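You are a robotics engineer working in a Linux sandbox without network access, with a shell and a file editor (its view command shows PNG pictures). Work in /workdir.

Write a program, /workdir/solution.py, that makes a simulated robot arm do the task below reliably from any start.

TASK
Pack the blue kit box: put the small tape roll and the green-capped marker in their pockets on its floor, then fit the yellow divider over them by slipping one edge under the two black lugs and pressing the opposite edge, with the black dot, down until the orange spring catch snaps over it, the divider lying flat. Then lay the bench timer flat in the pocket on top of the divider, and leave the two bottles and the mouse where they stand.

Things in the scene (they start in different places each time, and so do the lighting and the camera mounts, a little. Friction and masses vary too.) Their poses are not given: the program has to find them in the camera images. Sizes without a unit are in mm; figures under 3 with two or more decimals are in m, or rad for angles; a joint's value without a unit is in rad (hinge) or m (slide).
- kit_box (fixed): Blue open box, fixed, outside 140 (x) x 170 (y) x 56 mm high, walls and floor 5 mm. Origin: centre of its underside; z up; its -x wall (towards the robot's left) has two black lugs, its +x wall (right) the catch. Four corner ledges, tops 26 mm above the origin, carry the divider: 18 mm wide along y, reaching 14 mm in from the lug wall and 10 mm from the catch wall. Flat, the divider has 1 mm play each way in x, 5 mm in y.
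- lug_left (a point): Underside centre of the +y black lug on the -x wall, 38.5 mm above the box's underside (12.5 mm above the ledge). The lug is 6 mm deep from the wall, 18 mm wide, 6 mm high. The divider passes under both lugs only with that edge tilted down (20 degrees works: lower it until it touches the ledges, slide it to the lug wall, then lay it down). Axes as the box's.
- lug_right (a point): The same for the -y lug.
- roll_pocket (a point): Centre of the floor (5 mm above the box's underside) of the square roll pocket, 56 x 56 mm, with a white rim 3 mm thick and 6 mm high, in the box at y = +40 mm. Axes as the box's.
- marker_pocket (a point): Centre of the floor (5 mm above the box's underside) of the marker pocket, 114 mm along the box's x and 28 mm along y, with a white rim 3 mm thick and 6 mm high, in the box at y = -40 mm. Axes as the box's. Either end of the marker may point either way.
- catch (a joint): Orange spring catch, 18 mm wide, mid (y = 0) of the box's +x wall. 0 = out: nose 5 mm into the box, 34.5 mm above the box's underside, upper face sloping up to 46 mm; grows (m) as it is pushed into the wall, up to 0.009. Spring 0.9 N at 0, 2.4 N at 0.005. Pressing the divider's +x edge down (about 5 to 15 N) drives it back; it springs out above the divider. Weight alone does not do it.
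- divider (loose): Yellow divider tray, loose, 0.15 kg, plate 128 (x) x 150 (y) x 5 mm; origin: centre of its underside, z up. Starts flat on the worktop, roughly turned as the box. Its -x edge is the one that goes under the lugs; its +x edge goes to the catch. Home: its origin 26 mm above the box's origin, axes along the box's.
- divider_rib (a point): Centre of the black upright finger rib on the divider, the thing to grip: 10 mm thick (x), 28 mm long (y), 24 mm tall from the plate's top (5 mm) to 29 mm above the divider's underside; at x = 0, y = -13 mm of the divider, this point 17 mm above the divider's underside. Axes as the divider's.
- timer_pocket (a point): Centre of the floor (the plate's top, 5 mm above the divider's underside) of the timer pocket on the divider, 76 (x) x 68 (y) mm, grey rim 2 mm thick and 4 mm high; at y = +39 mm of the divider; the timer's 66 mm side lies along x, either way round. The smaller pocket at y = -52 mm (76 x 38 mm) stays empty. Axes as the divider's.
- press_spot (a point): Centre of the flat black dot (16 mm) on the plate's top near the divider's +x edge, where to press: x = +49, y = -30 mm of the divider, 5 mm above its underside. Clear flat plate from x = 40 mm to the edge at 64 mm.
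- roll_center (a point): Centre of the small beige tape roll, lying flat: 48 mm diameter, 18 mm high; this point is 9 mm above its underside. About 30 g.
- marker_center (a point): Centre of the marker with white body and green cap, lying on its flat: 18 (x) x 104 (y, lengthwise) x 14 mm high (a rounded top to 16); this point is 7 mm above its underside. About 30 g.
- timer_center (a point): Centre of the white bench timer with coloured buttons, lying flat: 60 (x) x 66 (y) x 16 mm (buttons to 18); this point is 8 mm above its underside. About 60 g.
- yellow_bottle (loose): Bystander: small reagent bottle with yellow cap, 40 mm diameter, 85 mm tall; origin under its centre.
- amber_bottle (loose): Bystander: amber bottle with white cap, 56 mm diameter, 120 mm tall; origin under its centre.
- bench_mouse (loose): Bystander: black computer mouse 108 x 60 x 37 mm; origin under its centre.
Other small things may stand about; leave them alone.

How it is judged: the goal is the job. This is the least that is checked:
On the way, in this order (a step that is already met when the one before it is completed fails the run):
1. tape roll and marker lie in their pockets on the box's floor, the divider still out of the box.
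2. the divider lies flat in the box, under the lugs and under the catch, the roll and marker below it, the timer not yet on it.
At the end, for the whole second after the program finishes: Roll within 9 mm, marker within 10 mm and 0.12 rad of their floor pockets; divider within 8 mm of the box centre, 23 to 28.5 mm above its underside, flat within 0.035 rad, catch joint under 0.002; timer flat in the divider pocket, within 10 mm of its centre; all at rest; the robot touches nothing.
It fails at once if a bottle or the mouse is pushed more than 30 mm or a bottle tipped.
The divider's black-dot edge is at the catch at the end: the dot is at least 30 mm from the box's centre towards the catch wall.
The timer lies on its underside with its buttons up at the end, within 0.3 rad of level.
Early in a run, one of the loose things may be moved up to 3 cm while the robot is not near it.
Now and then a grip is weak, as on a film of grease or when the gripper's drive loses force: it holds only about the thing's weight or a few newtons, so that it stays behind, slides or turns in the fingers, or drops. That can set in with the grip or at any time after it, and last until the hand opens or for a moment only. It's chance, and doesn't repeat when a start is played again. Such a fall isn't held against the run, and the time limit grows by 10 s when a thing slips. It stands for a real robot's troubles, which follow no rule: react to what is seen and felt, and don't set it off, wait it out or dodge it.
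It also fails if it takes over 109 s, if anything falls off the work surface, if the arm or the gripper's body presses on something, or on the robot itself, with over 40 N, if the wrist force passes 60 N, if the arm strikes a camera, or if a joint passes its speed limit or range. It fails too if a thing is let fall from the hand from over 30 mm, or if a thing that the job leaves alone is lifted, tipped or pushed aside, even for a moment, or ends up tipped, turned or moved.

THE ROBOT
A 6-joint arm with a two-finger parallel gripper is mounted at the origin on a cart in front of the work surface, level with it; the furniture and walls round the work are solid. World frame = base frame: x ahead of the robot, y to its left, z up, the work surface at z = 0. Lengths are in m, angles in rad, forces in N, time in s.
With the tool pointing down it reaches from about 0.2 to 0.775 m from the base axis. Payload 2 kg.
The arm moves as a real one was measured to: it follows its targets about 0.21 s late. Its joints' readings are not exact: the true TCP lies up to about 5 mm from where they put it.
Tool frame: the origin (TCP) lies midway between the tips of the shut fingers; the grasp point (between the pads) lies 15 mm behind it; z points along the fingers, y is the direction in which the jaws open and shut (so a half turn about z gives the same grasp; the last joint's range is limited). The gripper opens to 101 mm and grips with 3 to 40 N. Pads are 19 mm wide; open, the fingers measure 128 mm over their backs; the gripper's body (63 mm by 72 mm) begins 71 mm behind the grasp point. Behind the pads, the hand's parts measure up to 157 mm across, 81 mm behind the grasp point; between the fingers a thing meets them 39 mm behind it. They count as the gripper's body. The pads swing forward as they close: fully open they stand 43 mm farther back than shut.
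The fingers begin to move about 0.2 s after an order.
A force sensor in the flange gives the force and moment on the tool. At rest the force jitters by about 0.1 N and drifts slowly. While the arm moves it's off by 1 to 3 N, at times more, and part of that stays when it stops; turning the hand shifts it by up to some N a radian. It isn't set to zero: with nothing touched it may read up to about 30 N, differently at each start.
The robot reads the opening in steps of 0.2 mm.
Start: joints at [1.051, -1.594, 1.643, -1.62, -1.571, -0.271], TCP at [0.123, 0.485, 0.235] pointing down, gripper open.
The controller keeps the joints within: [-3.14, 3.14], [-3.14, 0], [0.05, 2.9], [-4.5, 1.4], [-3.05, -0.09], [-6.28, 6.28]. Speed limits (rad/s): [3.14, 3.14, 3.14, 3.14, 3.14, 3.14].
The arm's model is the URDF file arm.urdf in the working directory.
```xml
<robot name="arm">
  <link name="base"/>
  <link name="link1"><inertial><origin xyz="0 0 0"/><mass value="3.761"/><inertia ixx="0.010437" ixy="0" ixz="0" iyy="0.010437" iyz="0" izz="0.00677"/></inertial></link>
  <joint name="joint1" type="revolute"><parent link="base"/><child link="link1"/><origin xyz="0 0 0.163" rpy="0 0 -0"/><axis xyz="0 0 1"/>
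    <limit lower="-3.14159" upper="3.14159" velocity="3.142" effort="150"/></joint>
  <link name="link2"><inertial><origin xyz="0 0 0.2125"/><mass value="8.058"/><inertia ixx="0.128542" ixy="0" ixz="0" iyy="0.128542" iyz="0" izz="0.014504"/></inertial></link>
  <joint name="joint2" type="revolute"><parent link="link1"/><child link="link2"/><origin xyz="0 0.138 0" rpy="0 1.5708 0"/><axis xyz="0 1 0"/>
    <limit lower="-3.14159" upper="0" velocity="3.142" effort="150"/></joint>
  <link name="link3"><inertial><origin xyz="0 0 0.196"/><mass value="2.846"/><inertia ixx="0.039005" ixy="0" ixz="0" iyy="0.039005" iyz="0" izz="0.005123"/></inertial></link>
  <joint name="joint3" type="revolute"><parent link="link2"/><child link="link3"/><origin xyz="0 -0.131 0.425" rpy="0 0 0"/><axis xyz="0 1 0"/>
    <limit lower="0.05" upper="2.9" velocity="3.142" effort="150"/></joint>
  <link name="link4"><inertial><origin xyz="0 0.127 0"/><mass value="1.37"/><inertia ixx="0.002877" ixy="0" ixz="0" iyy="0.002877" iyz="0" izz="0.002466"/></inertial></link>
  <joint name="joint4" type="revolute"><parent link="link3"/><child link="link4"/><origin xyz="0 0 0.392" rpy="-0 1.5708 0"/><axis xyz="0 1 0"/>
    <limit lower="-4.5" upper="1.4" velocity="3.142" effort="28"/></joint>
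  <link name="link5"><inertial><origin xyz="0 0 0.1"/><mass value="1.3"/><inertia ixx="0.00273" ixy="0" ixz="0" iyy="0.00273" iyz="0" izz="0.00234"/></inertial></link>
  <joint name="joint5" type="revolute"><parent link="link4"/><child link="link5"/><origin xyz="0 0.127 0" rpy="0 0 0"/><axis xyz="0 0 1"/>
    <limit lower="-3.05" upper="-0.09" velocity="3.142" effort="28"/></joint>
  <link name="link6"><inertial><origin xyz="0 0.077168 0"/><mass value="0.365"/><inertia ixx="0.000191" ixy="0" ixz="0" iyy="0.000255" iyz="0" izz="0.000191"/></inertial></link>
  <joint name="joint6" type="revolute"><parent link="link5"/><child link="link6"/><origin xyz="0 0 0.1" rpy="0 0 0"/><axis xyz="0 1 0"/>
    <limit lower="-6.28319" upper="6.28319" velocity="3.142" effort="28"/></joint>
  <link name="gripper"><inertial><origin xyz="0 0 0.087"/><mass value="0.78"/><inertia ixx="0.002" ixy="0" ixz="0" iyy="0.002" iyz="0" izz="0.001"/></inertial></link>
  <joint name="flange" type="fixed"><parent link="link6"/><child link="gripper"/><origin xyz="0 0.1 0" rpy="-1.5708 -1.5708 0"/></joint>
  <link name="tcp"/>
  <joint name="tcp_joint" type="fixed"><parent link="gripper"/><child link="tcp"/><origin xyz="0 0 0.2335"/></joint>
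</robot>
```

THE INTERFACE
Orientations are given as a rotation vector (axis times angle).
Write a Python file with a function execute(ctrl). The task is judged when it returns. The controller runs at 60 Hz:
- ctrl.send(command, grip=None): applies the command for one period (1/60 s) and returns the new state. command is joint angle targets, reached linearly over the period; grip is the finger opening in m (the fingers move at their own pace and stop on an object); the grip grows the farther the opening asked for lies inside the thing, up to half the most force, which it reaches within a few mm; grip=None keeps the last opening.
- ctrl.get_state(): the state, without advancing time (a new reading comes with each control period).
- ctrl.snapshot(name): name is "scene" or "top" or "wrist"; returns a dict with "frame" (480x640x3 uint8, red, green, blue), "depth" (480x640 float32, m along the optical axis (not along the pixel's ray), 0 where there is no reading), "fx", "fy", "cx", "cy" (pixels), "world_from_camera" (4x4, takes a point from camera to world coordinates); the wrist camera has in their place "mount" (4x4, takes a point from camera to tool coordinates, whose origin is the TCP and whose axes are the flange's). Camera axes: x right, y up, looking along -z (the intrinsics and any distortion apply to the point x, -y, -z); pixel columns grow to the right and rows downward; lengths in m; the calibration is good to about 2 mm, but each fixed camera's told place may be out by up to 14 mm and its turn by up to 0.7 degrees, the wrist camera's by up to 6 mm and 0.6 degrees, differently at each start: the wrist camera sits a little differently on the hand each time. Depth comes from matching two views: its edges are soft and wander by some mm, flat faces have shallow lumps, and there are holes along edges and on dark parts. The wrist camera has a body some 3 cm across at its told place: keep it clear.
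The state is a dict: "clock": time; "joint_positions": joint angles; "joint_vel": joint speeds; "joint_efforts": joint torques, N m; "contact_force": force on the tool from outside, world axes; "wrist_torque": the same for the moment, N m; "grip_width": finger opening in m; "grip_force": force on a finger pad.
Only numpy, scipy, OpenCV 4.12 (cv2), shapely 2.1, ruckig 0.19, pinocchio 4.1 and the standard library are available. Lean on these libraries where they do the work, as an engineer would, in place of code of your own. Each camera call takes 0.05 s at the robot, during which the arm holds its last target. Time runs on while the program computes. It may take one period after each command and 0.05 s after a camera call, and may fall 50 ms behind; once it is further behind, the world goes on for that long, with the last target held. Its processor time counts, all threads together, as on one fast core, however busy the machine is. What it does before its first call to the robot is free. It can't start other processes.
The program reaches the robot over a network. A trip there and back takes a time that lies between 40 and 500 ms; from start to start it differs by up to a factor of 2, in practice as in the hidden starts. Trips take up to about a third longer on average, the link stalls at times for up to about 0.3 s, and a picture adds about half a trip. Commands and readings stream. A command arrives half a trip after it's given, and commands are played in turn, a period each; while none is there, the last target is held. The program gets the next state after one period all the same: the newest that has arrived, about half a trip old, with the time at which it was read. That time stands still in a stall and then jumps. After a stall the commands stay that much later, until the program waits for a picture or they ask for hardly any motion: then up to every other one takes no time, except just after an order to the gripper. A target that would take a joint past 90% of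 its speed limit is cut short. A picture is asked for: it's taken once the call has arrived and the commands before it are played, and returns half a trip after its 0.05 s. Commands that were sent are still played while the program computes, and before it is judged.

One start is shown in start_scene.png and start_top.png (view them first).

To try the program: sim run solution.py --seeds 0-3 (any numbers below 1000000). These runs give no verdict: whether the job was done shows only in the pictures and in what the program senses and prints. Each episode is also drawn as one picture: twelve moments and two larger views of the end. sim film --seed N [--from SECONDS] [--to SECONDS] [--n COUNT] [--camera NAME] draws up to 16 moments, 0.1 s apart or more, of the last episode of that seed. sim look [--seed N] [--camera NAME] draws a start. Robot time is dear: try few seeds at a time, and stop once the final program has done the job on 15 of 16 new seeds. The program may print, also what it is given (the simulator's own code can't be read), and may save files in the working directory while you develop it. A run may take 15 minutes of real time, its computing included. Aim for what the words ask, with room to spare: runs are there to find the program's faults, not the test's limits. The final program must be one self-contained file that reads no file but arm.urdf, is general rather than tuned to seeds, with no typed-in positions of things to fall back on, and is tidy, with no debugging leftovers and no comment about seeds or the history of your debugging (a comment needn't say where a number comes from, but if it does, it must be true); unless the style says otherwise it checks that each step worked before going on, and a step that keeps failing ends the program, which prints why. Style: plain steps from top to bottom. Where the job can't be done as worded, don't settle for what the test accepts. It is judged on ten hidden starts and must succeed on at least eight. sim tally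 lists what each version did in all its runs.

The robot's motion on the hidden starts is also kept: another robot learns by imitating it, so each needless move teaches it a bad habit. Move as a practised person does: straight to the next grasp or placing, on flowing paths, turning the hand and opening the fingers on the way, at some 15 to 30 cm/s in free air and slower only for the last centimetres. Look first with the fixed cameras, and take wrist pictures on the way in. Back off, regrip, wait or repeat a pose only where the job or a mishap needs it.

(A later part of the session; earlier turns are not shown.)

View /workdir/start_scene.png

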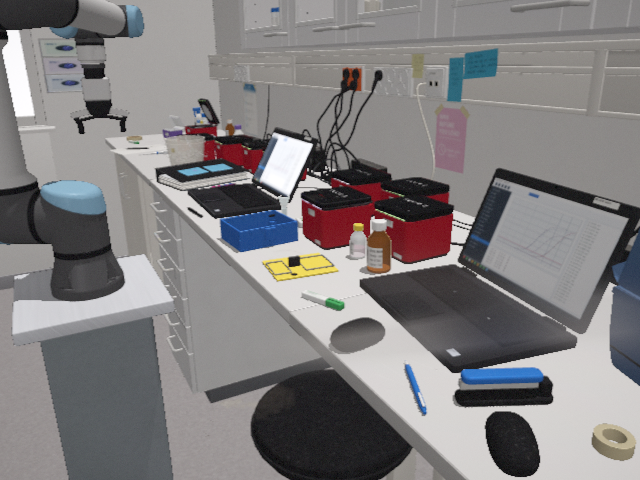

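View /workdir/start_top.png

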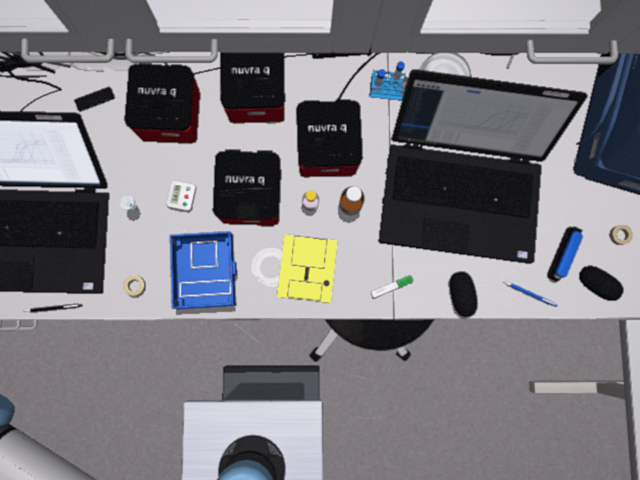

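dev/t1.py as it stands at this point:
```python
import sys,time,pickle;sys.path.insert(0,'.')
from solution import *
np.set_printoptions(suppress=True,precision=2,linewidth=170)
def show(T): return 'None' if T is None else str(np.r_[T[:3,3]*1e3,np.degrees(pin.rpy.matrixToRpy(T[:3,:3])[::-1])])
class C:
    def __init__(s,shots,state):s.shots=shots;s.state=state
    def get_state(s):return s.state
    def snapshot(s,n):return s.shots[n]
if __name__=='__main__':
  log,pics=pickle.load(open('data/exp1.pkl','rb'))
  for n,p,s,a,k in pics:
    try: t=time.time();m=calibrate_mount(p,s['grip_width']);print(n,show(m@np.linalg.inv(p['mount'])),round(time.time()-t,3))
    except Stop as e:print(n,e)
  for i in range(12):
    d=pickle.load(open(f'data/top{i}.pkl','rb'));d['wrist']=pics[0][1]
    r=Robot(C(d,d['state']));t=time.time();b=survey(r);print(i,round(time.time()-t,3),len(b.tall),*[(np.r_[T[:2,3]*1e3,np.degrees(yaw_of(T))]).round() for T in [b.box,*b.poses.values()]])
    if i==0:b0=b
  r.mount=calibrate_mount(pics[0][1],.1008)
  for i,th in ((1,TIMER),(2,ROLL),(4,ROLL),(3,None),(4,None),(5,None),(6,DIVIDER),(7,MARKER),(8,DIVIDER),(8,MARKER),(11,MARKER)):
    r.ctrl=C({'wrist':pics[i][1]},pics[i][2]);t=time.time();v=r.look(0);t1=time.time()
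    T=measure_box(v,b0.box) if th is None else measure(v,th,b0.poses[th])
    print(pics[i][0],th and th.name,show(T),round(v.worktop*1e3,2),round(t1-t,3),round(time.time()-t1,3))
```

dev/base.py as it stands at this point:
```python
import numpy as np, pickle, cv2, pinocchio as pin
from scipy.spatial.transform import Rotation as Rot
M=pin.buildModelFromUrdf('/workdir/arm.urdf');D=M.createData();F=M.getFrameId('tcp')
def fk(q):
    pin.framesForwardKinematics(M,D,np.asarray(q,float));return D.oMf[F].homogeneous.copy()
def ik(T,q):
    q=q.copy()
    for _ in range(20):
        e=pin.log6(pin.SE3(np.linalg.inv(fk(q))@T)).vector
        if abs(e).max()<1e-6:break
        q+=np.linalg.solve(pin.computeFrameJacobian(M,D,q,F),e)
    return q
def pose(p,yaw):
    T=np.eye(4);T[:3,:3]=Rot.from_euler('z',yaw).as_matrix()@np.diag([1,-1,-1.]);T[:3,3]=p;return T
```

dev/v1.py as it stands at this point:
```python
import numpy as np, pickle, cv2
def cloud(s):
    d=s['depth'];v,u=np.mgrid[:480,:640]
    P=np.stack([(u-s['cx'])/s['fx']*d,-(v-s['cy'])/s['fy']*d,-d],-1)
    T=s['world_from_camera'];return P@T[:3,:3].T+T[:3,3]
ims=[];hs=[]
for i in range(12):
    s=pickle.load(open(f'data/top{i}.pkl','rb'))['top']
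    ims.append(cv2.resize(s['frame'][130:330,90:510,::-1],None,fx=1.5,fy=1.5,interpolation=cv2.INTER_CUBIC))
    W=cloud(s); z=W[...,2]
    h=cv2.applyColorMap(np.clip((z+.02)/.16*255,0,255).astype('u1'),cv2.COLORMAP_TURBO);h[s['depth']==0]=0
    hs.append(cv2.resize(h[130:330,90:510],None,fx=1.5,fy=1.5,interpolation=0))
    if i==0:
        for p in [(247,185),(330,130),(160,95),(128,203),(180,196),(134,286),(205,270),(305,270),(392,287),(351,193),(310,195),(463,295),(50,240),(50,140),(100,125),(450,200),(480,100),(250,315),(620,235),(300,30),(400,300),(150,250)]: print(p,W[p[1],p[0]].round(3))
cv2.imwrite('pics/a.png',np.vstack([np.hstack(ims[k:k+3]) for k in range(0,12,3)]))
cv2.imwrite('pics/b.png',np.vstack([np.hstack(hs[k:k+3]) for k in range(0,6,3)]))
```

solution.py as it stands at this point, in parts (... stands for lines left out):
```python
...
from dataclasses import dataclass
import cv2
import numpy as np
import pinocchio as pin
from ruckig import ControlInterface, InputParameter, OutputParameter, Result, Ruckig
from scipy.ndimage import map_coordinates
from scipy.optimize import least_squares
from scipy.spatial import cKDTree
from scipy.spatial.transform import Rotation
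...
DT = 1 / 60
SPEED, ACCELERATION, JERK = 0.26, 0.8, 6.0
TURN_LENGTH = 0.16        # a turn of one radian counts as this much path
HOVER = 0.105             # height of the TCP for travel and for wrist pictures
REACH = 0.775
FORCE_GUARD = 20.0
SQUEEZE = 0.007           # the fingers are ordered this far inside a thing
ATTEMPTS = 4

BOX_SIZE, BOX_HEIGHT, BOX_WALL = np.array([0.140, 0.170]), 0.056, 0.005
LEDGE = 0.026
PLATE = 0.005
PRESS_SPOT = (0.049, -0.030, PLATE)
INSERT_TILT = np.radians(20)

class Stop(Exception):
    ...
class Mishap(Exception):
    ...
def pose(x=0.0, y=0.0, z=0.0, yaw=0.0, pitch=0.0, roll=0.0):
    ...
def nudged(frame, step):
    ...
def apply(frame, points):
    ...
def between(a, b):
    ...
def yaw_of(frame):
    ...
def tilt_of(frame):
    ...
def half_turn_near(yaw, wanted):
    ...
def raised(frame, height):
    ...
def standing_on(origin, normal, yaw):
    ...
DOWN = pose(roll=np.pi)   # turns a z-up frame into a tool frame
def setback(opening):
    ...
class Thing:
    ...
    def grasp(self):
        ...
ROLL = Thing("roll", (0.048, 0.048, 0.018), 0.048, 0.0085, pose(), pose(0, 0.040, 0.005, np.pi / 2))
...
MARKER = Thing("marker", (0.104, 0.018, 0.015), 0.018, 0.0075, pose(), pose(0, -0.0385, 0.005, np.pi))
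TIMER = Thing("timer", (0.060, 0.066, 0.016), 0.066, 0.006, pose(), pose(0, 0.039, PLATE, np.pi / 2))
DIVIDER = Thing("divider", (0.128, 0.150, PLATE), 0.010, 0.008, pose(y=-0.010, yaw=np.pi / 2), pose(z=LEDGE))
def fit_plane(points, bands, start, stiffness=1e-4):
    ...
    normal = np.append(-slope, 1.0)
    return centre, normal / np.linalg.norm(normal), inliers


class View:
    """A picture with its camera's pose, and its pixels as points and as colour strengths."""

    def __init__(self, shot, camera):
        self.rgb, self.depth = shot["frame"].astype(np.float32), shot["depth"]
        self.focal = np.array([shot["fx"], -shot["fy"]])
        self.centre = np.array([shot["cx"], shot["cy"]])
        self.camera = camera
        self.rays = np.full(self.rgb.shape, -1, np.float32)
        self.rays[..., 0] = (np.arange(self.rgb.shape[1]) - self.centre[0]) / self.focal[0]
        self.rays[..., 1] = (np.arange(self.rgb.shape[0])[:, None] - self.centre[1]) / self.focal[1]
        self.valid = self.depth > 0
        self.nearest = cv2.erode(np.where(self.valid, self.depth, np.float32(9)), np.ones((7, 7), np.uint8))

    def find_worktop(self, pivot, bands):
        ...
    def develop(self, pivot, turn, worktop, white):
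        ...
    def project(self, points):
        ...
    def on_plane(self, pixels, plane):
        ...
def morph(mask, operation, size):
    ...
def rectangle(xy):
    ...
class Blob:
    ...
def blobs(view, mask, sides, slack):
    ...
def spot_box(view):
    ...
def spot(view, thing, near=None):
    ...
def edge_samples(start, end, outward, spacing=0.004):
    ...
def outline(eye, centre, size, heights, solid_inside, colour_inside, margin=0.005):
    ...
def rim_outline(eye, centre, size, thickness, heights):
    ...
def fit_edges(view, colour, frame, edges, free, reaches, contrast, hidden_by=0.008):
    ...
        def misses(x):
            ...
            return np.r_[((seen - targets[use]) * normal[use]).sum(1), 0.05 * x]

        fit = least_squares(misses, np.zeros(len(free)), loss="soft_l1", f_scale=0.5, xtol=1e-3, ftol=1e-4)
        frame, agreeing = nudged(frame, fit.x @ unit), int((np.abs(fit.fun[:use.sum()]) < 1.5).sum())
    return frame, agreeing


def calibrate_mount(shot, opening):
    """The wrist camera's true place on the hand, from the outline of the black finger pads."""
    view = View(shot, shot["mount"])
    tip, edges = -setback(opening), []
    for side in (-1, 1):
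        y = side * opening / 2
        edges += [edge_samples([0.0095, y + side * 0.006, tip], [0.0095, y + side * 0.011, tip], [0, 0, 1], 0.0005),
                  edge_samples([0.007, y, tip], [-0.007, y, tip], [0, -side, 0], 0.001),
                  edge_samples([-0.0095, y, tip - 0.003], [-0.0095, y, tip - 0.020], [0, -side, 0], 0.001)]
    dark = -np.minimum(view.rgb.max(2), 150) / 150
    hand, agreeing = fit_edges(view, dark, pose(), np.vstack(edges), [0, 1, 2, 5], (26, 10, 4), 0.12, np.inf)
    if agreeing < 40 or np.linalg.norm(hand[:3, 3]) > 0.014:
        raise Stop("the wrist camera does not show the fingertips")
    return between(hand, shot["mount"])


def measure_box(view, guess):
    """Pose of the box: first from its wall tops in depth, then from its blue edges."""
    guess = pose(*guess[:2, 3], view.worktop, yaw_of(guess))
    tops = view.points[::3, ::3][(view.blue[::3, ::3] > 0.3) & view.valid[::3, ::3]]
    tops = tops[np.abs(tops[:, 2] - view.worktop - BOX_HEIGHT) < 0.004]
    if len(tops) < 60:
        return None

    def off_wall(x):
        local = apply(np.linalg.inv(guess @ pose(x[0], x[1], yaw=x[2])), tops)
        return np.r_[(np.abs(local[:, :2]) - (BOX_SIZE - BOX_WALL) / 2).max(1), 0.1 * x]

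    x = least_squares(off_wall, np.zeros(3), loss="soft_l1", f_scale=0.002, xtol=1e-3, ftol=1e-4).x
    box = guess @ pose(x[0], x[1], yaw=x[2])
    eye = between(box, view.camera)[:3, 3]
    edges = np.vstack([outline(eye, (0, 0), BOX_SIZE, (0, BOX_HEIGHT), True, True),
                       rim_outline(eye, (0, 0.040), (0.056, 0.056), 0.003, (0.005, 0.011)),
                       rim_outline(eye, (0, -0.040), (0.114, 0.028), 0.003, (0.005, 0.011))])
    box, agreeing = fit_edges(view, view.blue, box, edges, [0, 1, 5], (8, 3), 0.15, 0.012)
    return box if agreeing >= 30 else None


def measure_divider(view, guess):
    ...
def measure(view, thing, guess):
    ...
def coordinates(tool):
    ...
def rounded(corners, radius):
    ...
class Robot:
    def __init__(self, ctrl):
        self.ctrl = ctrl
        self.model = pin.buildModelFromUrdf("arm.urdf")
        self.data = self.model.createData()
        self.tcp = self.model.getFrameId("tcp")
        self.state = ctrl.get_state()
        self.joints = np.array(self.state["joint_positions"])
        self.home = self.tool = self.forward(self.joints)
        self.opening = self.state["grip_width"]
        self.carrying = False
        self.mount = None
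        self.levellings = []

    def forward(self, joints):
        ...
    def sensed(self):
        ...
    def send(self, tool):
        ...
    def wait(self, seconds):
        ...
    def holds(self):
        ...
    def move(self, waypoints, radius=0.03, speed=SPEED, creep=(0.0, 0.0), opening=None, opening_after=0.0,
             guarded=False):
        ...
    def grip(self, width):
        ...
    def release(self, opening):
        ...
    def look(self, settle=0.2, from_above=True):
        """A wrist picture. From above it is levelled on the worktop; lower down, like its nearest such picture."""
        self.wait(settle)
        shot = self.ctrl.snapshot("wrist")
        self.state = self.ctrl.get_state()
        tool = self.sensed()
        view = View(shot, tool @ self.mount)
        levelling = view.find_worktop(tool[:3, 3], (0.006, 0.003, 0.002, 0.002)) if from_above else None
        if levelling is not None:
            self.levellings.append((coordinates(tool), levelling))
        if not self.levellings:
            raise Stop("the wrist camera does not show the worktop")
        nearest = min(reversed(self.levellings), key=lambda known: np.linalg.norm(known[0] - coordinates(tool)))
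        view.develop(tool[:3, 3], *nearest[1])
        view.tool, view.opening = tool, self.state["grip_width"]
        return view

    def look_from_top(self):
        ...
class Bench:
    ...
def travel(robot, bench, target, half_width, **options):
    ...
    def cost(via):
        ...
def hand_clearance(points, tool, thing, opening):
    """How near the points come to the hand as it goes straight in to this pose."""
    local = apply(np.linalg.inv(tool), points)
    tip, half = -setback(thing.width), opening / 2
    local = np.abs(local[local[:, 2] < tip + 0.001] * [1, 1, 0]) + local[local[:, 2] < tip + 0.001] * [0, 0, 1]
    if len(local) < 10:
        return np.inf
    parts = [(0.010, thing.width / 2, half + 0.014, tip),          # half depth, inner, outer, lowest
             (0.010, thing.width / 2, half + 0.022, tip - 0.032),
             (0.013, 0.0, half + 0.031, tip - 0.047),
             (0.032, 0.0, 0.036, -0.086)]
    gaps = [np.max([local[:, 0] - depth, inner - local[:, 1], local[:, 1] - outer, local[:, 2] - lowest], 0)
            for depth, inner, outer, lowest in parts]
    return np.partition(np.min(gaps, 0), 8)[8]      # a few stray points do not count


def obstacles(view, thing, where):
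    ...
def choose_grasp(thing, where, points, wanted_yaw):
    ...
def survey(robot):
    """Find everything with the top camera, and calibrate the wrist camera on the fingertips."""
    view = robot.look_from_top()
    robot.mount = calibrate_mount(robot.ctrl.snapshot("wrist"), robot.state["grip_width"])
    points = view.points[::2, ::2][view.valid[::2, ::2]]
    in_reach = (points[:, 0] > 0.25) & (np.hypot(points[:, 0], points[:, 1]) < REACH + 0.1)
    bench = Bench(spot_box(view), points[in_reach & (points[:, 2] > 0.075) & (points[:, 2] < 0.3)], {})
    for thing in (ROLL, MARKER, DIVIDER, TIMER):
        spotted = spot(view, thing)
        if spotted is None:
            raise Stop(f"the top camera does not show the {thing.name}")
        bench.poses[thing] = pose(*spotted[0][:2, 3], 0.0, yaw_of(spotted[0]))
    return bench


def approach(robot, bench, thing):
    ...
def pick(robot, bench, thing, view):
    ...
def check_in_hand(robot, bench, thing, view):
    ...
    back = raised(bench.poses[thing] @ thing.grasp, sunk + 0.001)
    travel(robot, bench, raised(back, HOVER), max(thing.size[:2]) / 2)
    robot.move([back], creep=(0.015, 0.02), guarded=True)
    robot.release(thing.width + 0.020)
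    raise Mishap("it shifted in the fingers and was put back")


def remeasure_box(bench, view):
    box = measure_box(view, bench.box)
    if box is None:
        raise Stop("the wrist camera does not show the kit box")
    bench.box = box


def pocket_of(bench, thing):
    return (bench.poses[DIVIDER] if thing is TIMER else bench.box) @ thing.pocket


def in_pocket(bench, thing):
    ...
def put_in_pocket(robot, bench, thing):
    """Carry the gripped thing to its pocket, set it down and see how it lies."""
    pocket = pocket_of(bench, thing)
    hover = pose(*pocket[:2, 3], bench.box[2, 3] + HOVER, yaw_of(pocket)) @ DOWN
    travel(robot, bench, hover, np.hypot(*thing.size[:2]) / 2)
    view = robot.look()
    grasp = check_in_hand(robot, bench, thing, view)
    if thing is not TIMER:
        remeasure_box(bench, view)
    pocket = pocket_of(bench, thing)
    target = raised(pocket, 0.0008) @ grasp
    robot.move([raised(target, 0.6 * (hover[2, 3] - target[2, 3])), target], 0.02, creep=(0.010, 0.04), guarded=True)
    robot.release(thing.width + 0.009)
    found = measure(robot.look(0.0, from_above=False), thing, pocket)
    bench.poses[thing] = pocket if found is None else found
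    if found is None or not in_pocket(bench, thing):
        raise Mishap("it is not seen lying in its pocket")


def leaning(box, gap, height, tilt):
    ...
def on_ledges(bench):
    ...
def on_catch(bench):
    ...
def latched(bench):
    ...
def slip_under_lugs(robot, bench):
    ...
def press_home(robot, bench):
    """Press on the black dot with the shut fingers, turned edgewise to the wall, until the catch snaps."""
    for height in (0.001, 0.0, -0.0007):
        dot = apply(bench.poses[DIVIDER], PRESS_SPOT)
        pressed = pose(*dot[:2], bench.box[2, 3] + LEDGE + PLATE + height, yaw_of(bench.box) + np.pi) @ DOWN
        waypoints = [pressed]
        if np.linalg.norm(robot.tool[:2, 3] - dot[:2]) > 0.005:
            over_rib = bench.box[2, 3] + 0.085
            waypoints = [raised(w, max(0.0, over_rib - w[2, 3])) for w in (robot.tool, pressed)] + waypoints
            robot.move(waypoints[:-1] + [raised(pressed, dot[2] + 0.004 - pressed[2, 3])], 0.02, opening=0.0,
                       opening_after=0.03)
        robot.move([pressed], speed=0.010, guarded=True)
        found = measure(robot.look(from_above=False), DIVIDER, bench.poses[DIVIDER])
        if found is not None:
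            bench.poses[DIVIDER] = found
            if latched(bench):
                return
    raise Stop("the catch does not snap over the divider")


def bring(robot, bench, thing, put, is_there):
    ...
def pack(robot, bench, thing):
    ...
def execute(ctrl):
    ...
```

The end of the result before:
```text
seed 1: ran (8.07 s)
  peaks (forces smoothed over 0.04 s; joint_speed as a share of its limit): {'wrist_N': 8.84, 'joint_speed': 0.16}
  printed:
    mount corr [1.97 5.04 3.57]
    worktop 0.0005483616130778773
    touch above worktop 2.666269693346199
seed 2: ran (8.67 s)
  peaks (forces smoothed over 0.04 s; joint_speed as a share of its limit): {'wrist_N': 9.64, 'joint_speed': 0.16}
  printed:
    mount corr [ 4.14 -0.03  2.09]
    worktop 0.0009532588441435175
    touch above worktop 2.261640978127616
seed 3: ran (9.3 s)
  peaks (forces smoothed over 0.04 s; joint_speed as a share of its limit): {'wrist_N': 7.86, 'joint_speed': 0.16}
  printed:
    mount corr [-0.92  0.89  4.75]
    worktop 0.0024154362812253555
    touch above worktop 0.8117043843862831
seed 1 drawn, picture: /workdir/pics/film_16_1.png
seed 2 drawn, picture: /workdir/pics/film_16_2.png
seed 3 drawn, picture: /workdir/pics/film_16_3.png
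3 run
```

```bash
cd /workdir; cat > dev/logwrap.py <<'E'

# ---- development logging
import pickle as _pk
class _Log:
    def __init__(s,c): s.c=c;s.log=[];s.pics=[]
    def get_state(s): return s.c.get_state()
    def send(s,q,g=None):
        st=s.c.send(q,g);s.log.append((np.array(q),g,st));return st
    def snapshot(s,n):
        p=s.c.snapshot(n);s.pics.append((n,p,s.c.get_state(),None,len(s.log)));return p
_execute=execute
def execute(ctrl):
    L=_Log(ctrl);f='/workdir/data/run_%d.pkl'%int(abs(ctrl.get_state()['contact_force'][0])*1e4)
    try:_execute(L)
    finally:
        _pk.dump((L.log,L.pics),open(f,'wb'));print(f)
E
python3 - <<'E'
s=open('dev/exp2.py').read()
s=s.replace("    robot.move([raised(robot.tool,.01)])","    robot.look(0,False);robot.move([raised(robot.tool,.105),pose(*bench.box[:2,3],.105)@DOWN],opening=.05,opening_after=.03);robot.look()")
open('dev/exp2.py','w').write(s+open('dev/logwrap.py').read())
E
sim run dev/exp2.py --seeds 1,3 || true
```

```text
seed 1: ran (10.75 s, 0.1 s of it while the program computed)
  peaks (forces smoothed over 0.04 s; joint_speed as a share of its limit): {'wrist_N': 10.47, 'joint_speed': 0.18}
  printed:
    mount corr [1.97 5.04 3.57]
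    worktop 0.0005052431582453637
    touch above worktop 2.7165590218415776
    /workdir/data/run_26141.pkl
seed 3: ran (11.94 s)
  peaks (forces smoothed over 0.04 s; joint_speed as a share of its limit): {'wrist_N': 10.29, 'joint_speed': 0.18}
  printed:
    mount corr [-0.92  0.89  4.75]
    worktop 0.0024154362812253555
    touch above worktop 0.8117043843862831
    /workdir/data/run_81162.pkl
seed 1 drawn, picture: /workdir/pics/film_18_1.png
seed 3 drawn, picture: /workdir/pics/film_18_3.png
2 run
```

```bash
cd /workdir; cat > dev/t3.py <<'E'
from t1 import *
import solution as S
fe=S.fit_edges
def f2(view,col,frame,edges,free,*a):
    T,n=fe(view,col,frame,edges,free,*a)
    if len(free)==3:T2,n2=fe(view,col,T,edges,[0,1,2,5],(3,3),*a[1:]);print('   ',n,n2,len(edges),show(T),show(T2))
    return T,n
S.fit_edges=f2
def faces(p,m,w):
    v=View(p,m);P=apply(m,v.rays*v.depth[...,None]);ok=v.valid&(P[...,2]<0)
    b=setback(w)
    pad=ok&(abs(P[...,1])>w/2+.004)&(abs(P[...,1])<w/2+.010)&(P[...,2]<-b-.008)&(P[...,2]>-b-.025)
    body=ok&(abs(P[...,1])<.022)&(P[...,2]<-.101)&(P[...,0]>0)
    return np.median(P[pad][:,0])*1e3,np.median(P[body][:,0])*1e3 if body.any() else 0.
for f in ('run_26141','run_81162','exp1'):
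    log,pics=pickle.load(open(f'data/{f}.pkl','rb'))
    if f=='exp1': d=pickle.load(open('data/top0.pkl','rb'));pics=[('top',d['top'],d['state']),pics[0],pics[15],pics[16],pics[4]]
    r=Robot(C({'top':pics[0][1],'wrist':pics[1][1]},pics[0][2]));b=survey(r);print(f,pics[1][2]['grip_width'],pics[1][1]['fx'],show(r.mount@np.linalg.inv(pics[1][1]['mount'])))
    for p in pics[1:]:print('  faces',np.round(faces(p[1],r.mount,p[2]['grip_width']),2))
    for p in pics[2:]:
        r.ctrl=C({'wrist':p[1]},p[2]);v=r.look(0);print('  tool',show(v.tool),'worktop',round(v.worktop*1e3,2),(pin.log3(r.levellings[-1][1][0])*1e3))
    measure_box(v,b.box);print(show(calibrate_mount(p[1],p[2]['grip_width'])@np.linalg.inv(p[1]['mount'])))
    F=np.array([l[2]['contact_force'][2] for l in log]);Z=np.array([r.forward(l[2]['joint_positions'])[2,3] for l in log]);k=Z.argmin();print('zmin',Z[k]*1e3,F[k]-F[k-100])
E
OMP_NUM_THREADS=1 python3 dev/t3.py
```

```text
Traceback (most recent call last):
  File "/workdir/dev/t3.py", line 18, in <module>
    r=Robot(C({'top':pics[0][1],'wrist':pics[1][1]},pics[0][2]));b=survey(r);print(f,pics[1][2]['grip_width'],pics[1][1]['fx'],show(r.mount@np.linalg.inv(pics[1][1]['mount'])))
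                                                                   ~~~~~~^^^
  File "/workdir/solution.py", line 661, in survey
    view = robot.look_from_top()
  File "/workdir/solution.py", line 565, in look_from_top
    view = View(shot, np.array(shot["world_from_camera"]))
                               ~~~~^^^^^^^^^^^^^^^^^^^^^
KeyError: 'world_from_camera'
```

```bash
cd /workdir; sed -i "s/^    if f=='exp1': d=/    if f!='exp1': pics=pics[1:]\n    if f=='exp1': d=/" dev/t3.py; OMP_NUM_THREADS=1 python3 dev/t3.py; wc -l solution.py
```

```text
run_26141 0.10080000000000001 476.5724399187947 [ 1.97  5.04  3.57  0.12  0.   -0.  ]
  faces [ 9.87 13.73]
  faces [ 9.74 13.7 ]
  faces [ 9.7  13.71]
  faces [ 9.89 13.73]
  tool [ 519.38  280.31  105.21   28.72    0.01 -180.  ] worktop 0.51 [-4.01  0.39 -0.  ]
  tool [520.03 280.01   3.16  28.65  -0.02 179.99] worktop 0.81 [-4.39  0.76 -0.  ]
  tool [ 447.67 -116.47  105.      0.05    0.    180.  ] worktop 0.58 [-1.35  2.03 -0.  ]
    307 307 366 [ 456.6  -121.29    0.58  -83.94    0.      0.  ] [ 456.56 -121.3     0.33  -83.93    0.      0.  ]
[1.55 5.09 3.56 0.19 0.   0.  ]
zmin 3.1386268047262633 9.369705520082707
run_81162 0.10080000000000001 476.5724399187947 [-0.92  0.89  4.75  0.14  0.    0.  ]
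  faces [10.39 14.22]
  faces [10.37 14.21]
  faces [10.18 14.24]
  faces [10.35 14.21]
  tool [ 519.38  280.31  105.21   28.72    0.01 -180.  ] worktop 2.42 [-5.55 -0.18 -0.  ]
  tool [520.03 280.01   3.17  28.65  -0.01 179.99] worktop 2.01 [-5.61  0.07  0.  ]
  tool [ 454.59 -123.15  104.99    0.05    0.    180.  ] worktop 2.46 [-3.52  2.38  0.  ]
    191 257 366 [ 453.94 -121.05    2.46  -89.16    0.      0.  ] [ 453.02 -121.     -0.24  -89.16    0.      0.  ]
[-1.2   0.9   5.04 -0.1   0.    0.  ]
zmin 3.140459521737249 9.560501007475281
exp1 0.10080000000000001 476.5724399187947 [ 2.75 -0.69  4.24  0.35 -0.   -0.  ]
  faces [10.   13.71]
  faces [ 9.79 13.7 ]
  faces [ 9.93 13.71]
  faces [ 9.88 13.7 ]
  tool [ 490.01 -260.    100.      0.     -0.    180.  ] worktop 1.11 [-6.41  2.56  0.  ]
  tool [ 490.11 -260.24    2.72    0.01   -0.05  179.9 ] worktop 0.84 [-6.39  2.25 -0.  ]
  tool [456.   148.01 109.99   0.     0.   180.  ] worktop 0.94 [-10.64   2.79  -0.  ]
    301 302 366 [461.18 111.05   0.94 -96.97   0.     0.  ] [461.13 111.03   0.7  -96.96   0.     0.  ]
[ 2.65 -0.57  4.24  0.51 -0.    0.  ]
zmin 2.7107606426904907 43.16190968714115
880 solution.py
```

```bash
cd /workdir; cat > dev/t4.py <<'E'
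from t1 import *
for f in ('run_26141','run_81162','exp1'):
    log,pics=pickle.load(open(f'data/{f}.pkl','rb'))
    p=pics[0] if f=='exp1' else pics[2]
    w=p[2]['grip_width'];m=calibrate_mount(p[1],w);v=View(p[1],m);b=setback(w);out=[]
    for side in(-1,1):
        g=np.mgrid[.004:.010:20j,-.024:-.008:30j].reshape(2,-1)
        A=np.c_[0*g[0]+.0095,side*(w/2+g[0]),g[1]-b]
        g=np.mgrid[-.002:.006:20j,-.022:-.008:30j].reshape(2,-1)
        B=np.c_[g[0],side*(w/2+0*g[0]),g[1]-b]
        for X in(A,B):
            uv,d=v.project(X);s=map_coordinates(v.depth,uv.T[::-1],order=0);out.append(np.median((d/np.maximum(s,1e-6))[s>0])-1)
    print(f,np.array(out)*100,np.mean(out)*100)
E
python3 dev/t4.py
```

```text
run_26141 [ 0.35 -0.5   0.58 -0.37] 0.015369354235580945
run_81162 [1.41 0.38 0.83 0.25] 0.7165424020448063
exp1 [ 0.9   0.59  0.26 -0.85] 0.2266020004597663
```

```bash
cd /workdir; python3 - <<'E'
s=open('solution.py').read()
def rep(a,b):
    global s
    assert s.count(a)==1,(s.count(a),a); s=s.replace(a,b)
rep('''    def __init__(self, shot, camera):
        self.rgb, self.depth = shot["frame"].astype(np.float32), shot["depth"]''','''    def __init__(self, shot, camera, depth_scale=1.0):
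        self.rgb, self.depth = shot["frame"].astype(np.float32), shot["depth"] * np.float32(depth_scale)''')
rep('''def calibrate_mount(shot, opening):
    """The wrist camera's true place on the hand, from the outline of the black finger pads."""
    view = View(shot, shot["mount"])
    tip, edges = -setback(opening), []
''','''def calibrate_wrist(shot, opening):
    """The wrist camera's true mount and depth scale, from the outline and depth of the black finger pads."""
    view = View(shot, shot["mount"])
    tip, edges, faces = -setback(opening) - PAD_END, [], []
    across, up = np.mgrid[0:1:20j, -0.023:-0.008:30j].reshape(2, -1)
''')
rep('''[0, -side, 0], 0.001)]
    dark''','''[0, -side, 0], 0.001)]
        faces += [np.column_stack([np.full_like(up, 0.0095), y + side * (0.004 + 0.006 * across), tip + up]),
                  np.column_stack([0.008 * across - 0.002, np.full_like(up, y), tip + up])]
    dark''')
rep('''    return between(hand, shot["mount"])
''','''    scales = []
    for face in faces:
        pixels, depth = view.project(apply(hand, face))
        seen = map_coordinates(view.depth, pixels.T[::-1], order=0)
        if (seen > 0).sum() > 100:
            scales.append(np.median(depth[seen > 0] / seen[seen > 0]))
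    return between(hand, shot["mount"]), np.clip(np.mean(scales or [1.0]), 0.98, 1.02)
''')
rep('''def measure_box(view, guess):
    """Pose of the box: first from its wall tops in depth, then from its blue edges."""''','''def measure_box(view, guess, free):
    """Pose of the box: first from its wall tops in depth, then, in the free axes, from its blue edges."""''')
rep("edges, [0, 1, 5], (8, 3), 0.15, 0.012)","edges, free, (8, 4, 3), 0.15, 0.012)")
rep("        self.mount = None\n","        self.mount, self.depth_scale = None, 1.0\n")
rep("View(shot, tool @ self.mount)","View(shot, tool @ self.mount, self.depth_scale)")
rep("robot.mount = calibrate_mount(","robot.mount, robot.depth_scale = calibrate_wrist(")
rep('''def remeasure_box(bench, view):
    box = measure_box(view, bench.box)
    if box is None:
        raise Stop("the wrist camera does not show the kit box")
    bench.box = box
''','''def remeasure_box(robot, bench, view, in_full_view):
    """Measure the box afresh. In full view its known size gives its distance, and so the depth scale."""
    box = measure_box(view, bench.box, [0, 1, 2, 5] if in_full_view else [0, 1, 5])
    if box is None:
        raise Stop("the wrist camera does not show the kit box")
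    robot.depth_scale *= (view.camera[2, 3] - box[2, 3]) / (view.camera[2, 3] - view.worktop)
    bench.box = box
''')
rep('''    if thing is not TIMER:
        remeasure_box(bench, view)''','''    if thing is not TIMER:
        remeasure_box(robot, bench, view, in_full_view=thing is ROLL)''')
rep("        remeasure_box(bench, view)\n        way_in","        remeasure_box(robot, bench, view, in_full_view=False)\n        way_in")
rep("ATTEMPTS = 4\n","PAD_END = 0.0027          # the pads' outline in pictures ends this far short of where the tips touch\nATTEMPTS = 4\n")
rep("for height in (0.001, 0.0, -0.0007)","for height in (0.0013, 0.0003, -0.0005)")
rep('''    local = np.abs(local[local[:, 2] < tip + 0.001] * [1, 1, 0]) + local[local[:, 2] < tip + 0.001] * [0, 0, 1]
''','''    local = local[local[:, 2] < tip + 0.001]
    local[:, :2] = np.abs(local[:, :2])
''')
open('solution.py','w').write(s)
E
cat > dev/trace.py <<'E'

# ---- development tracing
np.set_printoptions(suppress=True,precision=1,linewidth=170)
def _show(T): return 'None' if T is None else str(np.r_[T[:3,3]*1e3,np.degrees(pin.rpy.matrixToRpy(T[:3,:3])[::-1])])
_B=[None]
_m=measure
def measure(view,thing,guess):
    T=_m(view,thing,guess);print('   ',thing.name,'vs guess',_show(None if T is None else between(guess,T)),'in box',_show(None if T is None else between(_B[0].box,T)));return T
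_rb=remeasure_box
def remeasure_box(robot,bench,view,**k):
    _rb(robot,bench,view,**k);print('    box',_show(bench.box),'top %.2f scale %.4f'%(view.worktop*1e3,robot.depth_scale))
_sv=survey
def survey(robot):
    _B[0]=_sv(robot);print('    scale %.4f'%robot.depth_scale);return _B[0]
E
cat > dev/go.sh <<'E'
cd /workdir; cat solution.py dev/trace.py $2 dev/logwrap.py > dev/traced.py; sim run dev/traced.py --seeds $1
E
bash dev/go.sh 0
```

```text
seed 0: ran (39.93 s, 0.17 s of it while the program computed)
  peaks (forces smoothed over 0.04 s; joint_speed as a share of its limit): {'wrist_N': 47.89, 'joint_speed': 0.57}
  printed:
        scale 1.0020
        roll vs guess [-7.1 11.1  2.4  0.   0.2  0.4] in box [-174.3  -74.8    2.4  142.2    0.2    0.4]
        roll vs guess [-0.1  0.1 -0.2 -0.  -0.1 -0.2] in box [ -0.7  39.5 103.5  90.2  -0.1  -0.2]
        box [461.3 111.    2.7 -97.4   0.    0. ] top 3.05 scale 1.0034
        roll vs guess [-0.8 -0.2  0.1  0.  -0.1  0.1] in box [ 0.2 39.2  5.1 90.  -0.1  0.1]
      8.3 s: the roll is in the box
        marker vs guess [ 6.6 -7.2  0.7 -0.1  1.4  0. ] in box [ 424.8    1.5   -1.9 -155.6    1.4    0. ]
        marker vs guess [ 1.3 -0.4 -1.9 -1.8  1.9 -0. ] in box [ -0.5 -38.   96.9 178.3   1.9   0. ]
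        box [462.  110.9   2.5 -96.8   0.    0. ] top 2.53 scale 1.0034
        marker vs guess [-1.5  0.7 -1.6  2.   1.4  0. ] in box [   1.5  -39.2    3.4 -178.     1.4    0. ]
     17.7 s: the marker is in the box
        divider vs guess [-1.2 -8.   2.6 -0.1 -0.   0. ] in box [212.9  27.8   0.1   9.2  -0.    0. ]
        divider vs guess [-0.3  0.8 -0.1 -0.  -0.1 -0.1] in box [  8.7   0.9  97.6   0.1 -20.   -0.2]
        box [461.5 113.    2.1 -97.1   0.    0. ] top 2.14 scale 1.0034
        divider vs guess [-0.1  0.2 -3.8  0.1  3.7 -0.1] in box [ 0.7  0.2 31.1  0.1 -3.8 -0.1]
     26.7 s: the divider is in the box
        divider vs guess [ 1.3  1.4 -4.7  0.2  3.8  0.1] in box [ 2.3  1.6 26.5  0.2  0.   0. ]
        timer vs guess [-1.  11.9  3.   0.6  0.3  0.1] in box [-88.5 161.7   0.9 173.9   0.3   0.1]
        timer vs guess [-1.2  0.1  0.4  0.2  0.6 -0.4] in box [  1.7  39.7 113.   90.7   0.6  -0.4]
        timer vs guess [-0.5  0.   0.6 -0.6  0.5 -0. ] in box [ 2.1 40.1 32.1 89.7  0.5 -0. ]
     37.7 s: the timer is in the box
    The kit box is packed.
    /workdir/data/run_89028.pkl
seed 0 drawn, picture: /workdir/pics/film_19_0.png
1 run
```

View /workdir/pics/film_19_0.png

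```bash
cd /workdir; cat > dev/plot.py <<'E'
import sys;sys.path.insert(0,'dev')
from base import *
log,pics=pickle.load(open(sys.argv[1],'rb'))
t=np.array([l[2]['clock'] for l in log]);P=np.array([fk(l[2]['joint_positions'])[:3,3] for l in log]);Fo=np.array([l[2]['contact_force'] for l in log]);Fo=Fo-Fo[0]
W=np.array([l[2]['grip_width'] for l in log]);G=np.array([l[2]['grip_force'] for l in log])
k=np.r_[True,np.diff(t)>0];t,P,Fo,W,G=t[k],P[k],Fo[k],W[k],G[k]
V=np.linalg.norm(np.gradient(P,t,axis=0),axis=1)
im=np.full((900,1900,3),255,'u1');X=t/t[-1]*1880+10
for s in range(int(t[-1])+1):x=int(s/t[-1]*1880+10);cv2.line(im,(x,0),(x,900),(225,225,225));cv2.putText(im,str(s),(x,895),0,.4,(0,0,0))
for p in pics:x=int(p[2]['clock']/t[-1]*1880+10);cv2.line(im,(x,0),(x,900),(200,200,0))
def pl(y,y0,c,n):cv2.line(im,(0,y0),(1900,y0),(150,150,150));cv2.polylines(im,[np.c_[X,y0-y].astype('i4')],0,c,1,16);cv2.putText(im,n,(5,y0-3),0,.5,c)
pl(P[:,2]*1000,240,(0,0,0),'z');pl(V*500,420,(255,0,0),'v');pl(W*1000,560,(0,150,0),'w');pl(G*4,560,(0,0,255),'   G')
for i,c in enumerate([(0,0,255),(0,150,0),(255,0,0)]):pl(Fo[:,i]*5,800,c,'F 5px/N')
cv2.imwrite('pics/a.png',im)
ims=[cv2.resize(p[1]['frame'][...,::-1],(480,360)) for p in pics[3:]];ims+=[ims[0]*0]*(-len(ims)%4)
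cv2.imwrite('pics/b.png',np.vstack([np.hstack(ims[k:k+4]) for k in range(0,len(ims),4)]))
E
python3 dev/plot.py data/run_89028.pkl
```

View /workdir/pics/a.png

View /workdir/pics/b.png

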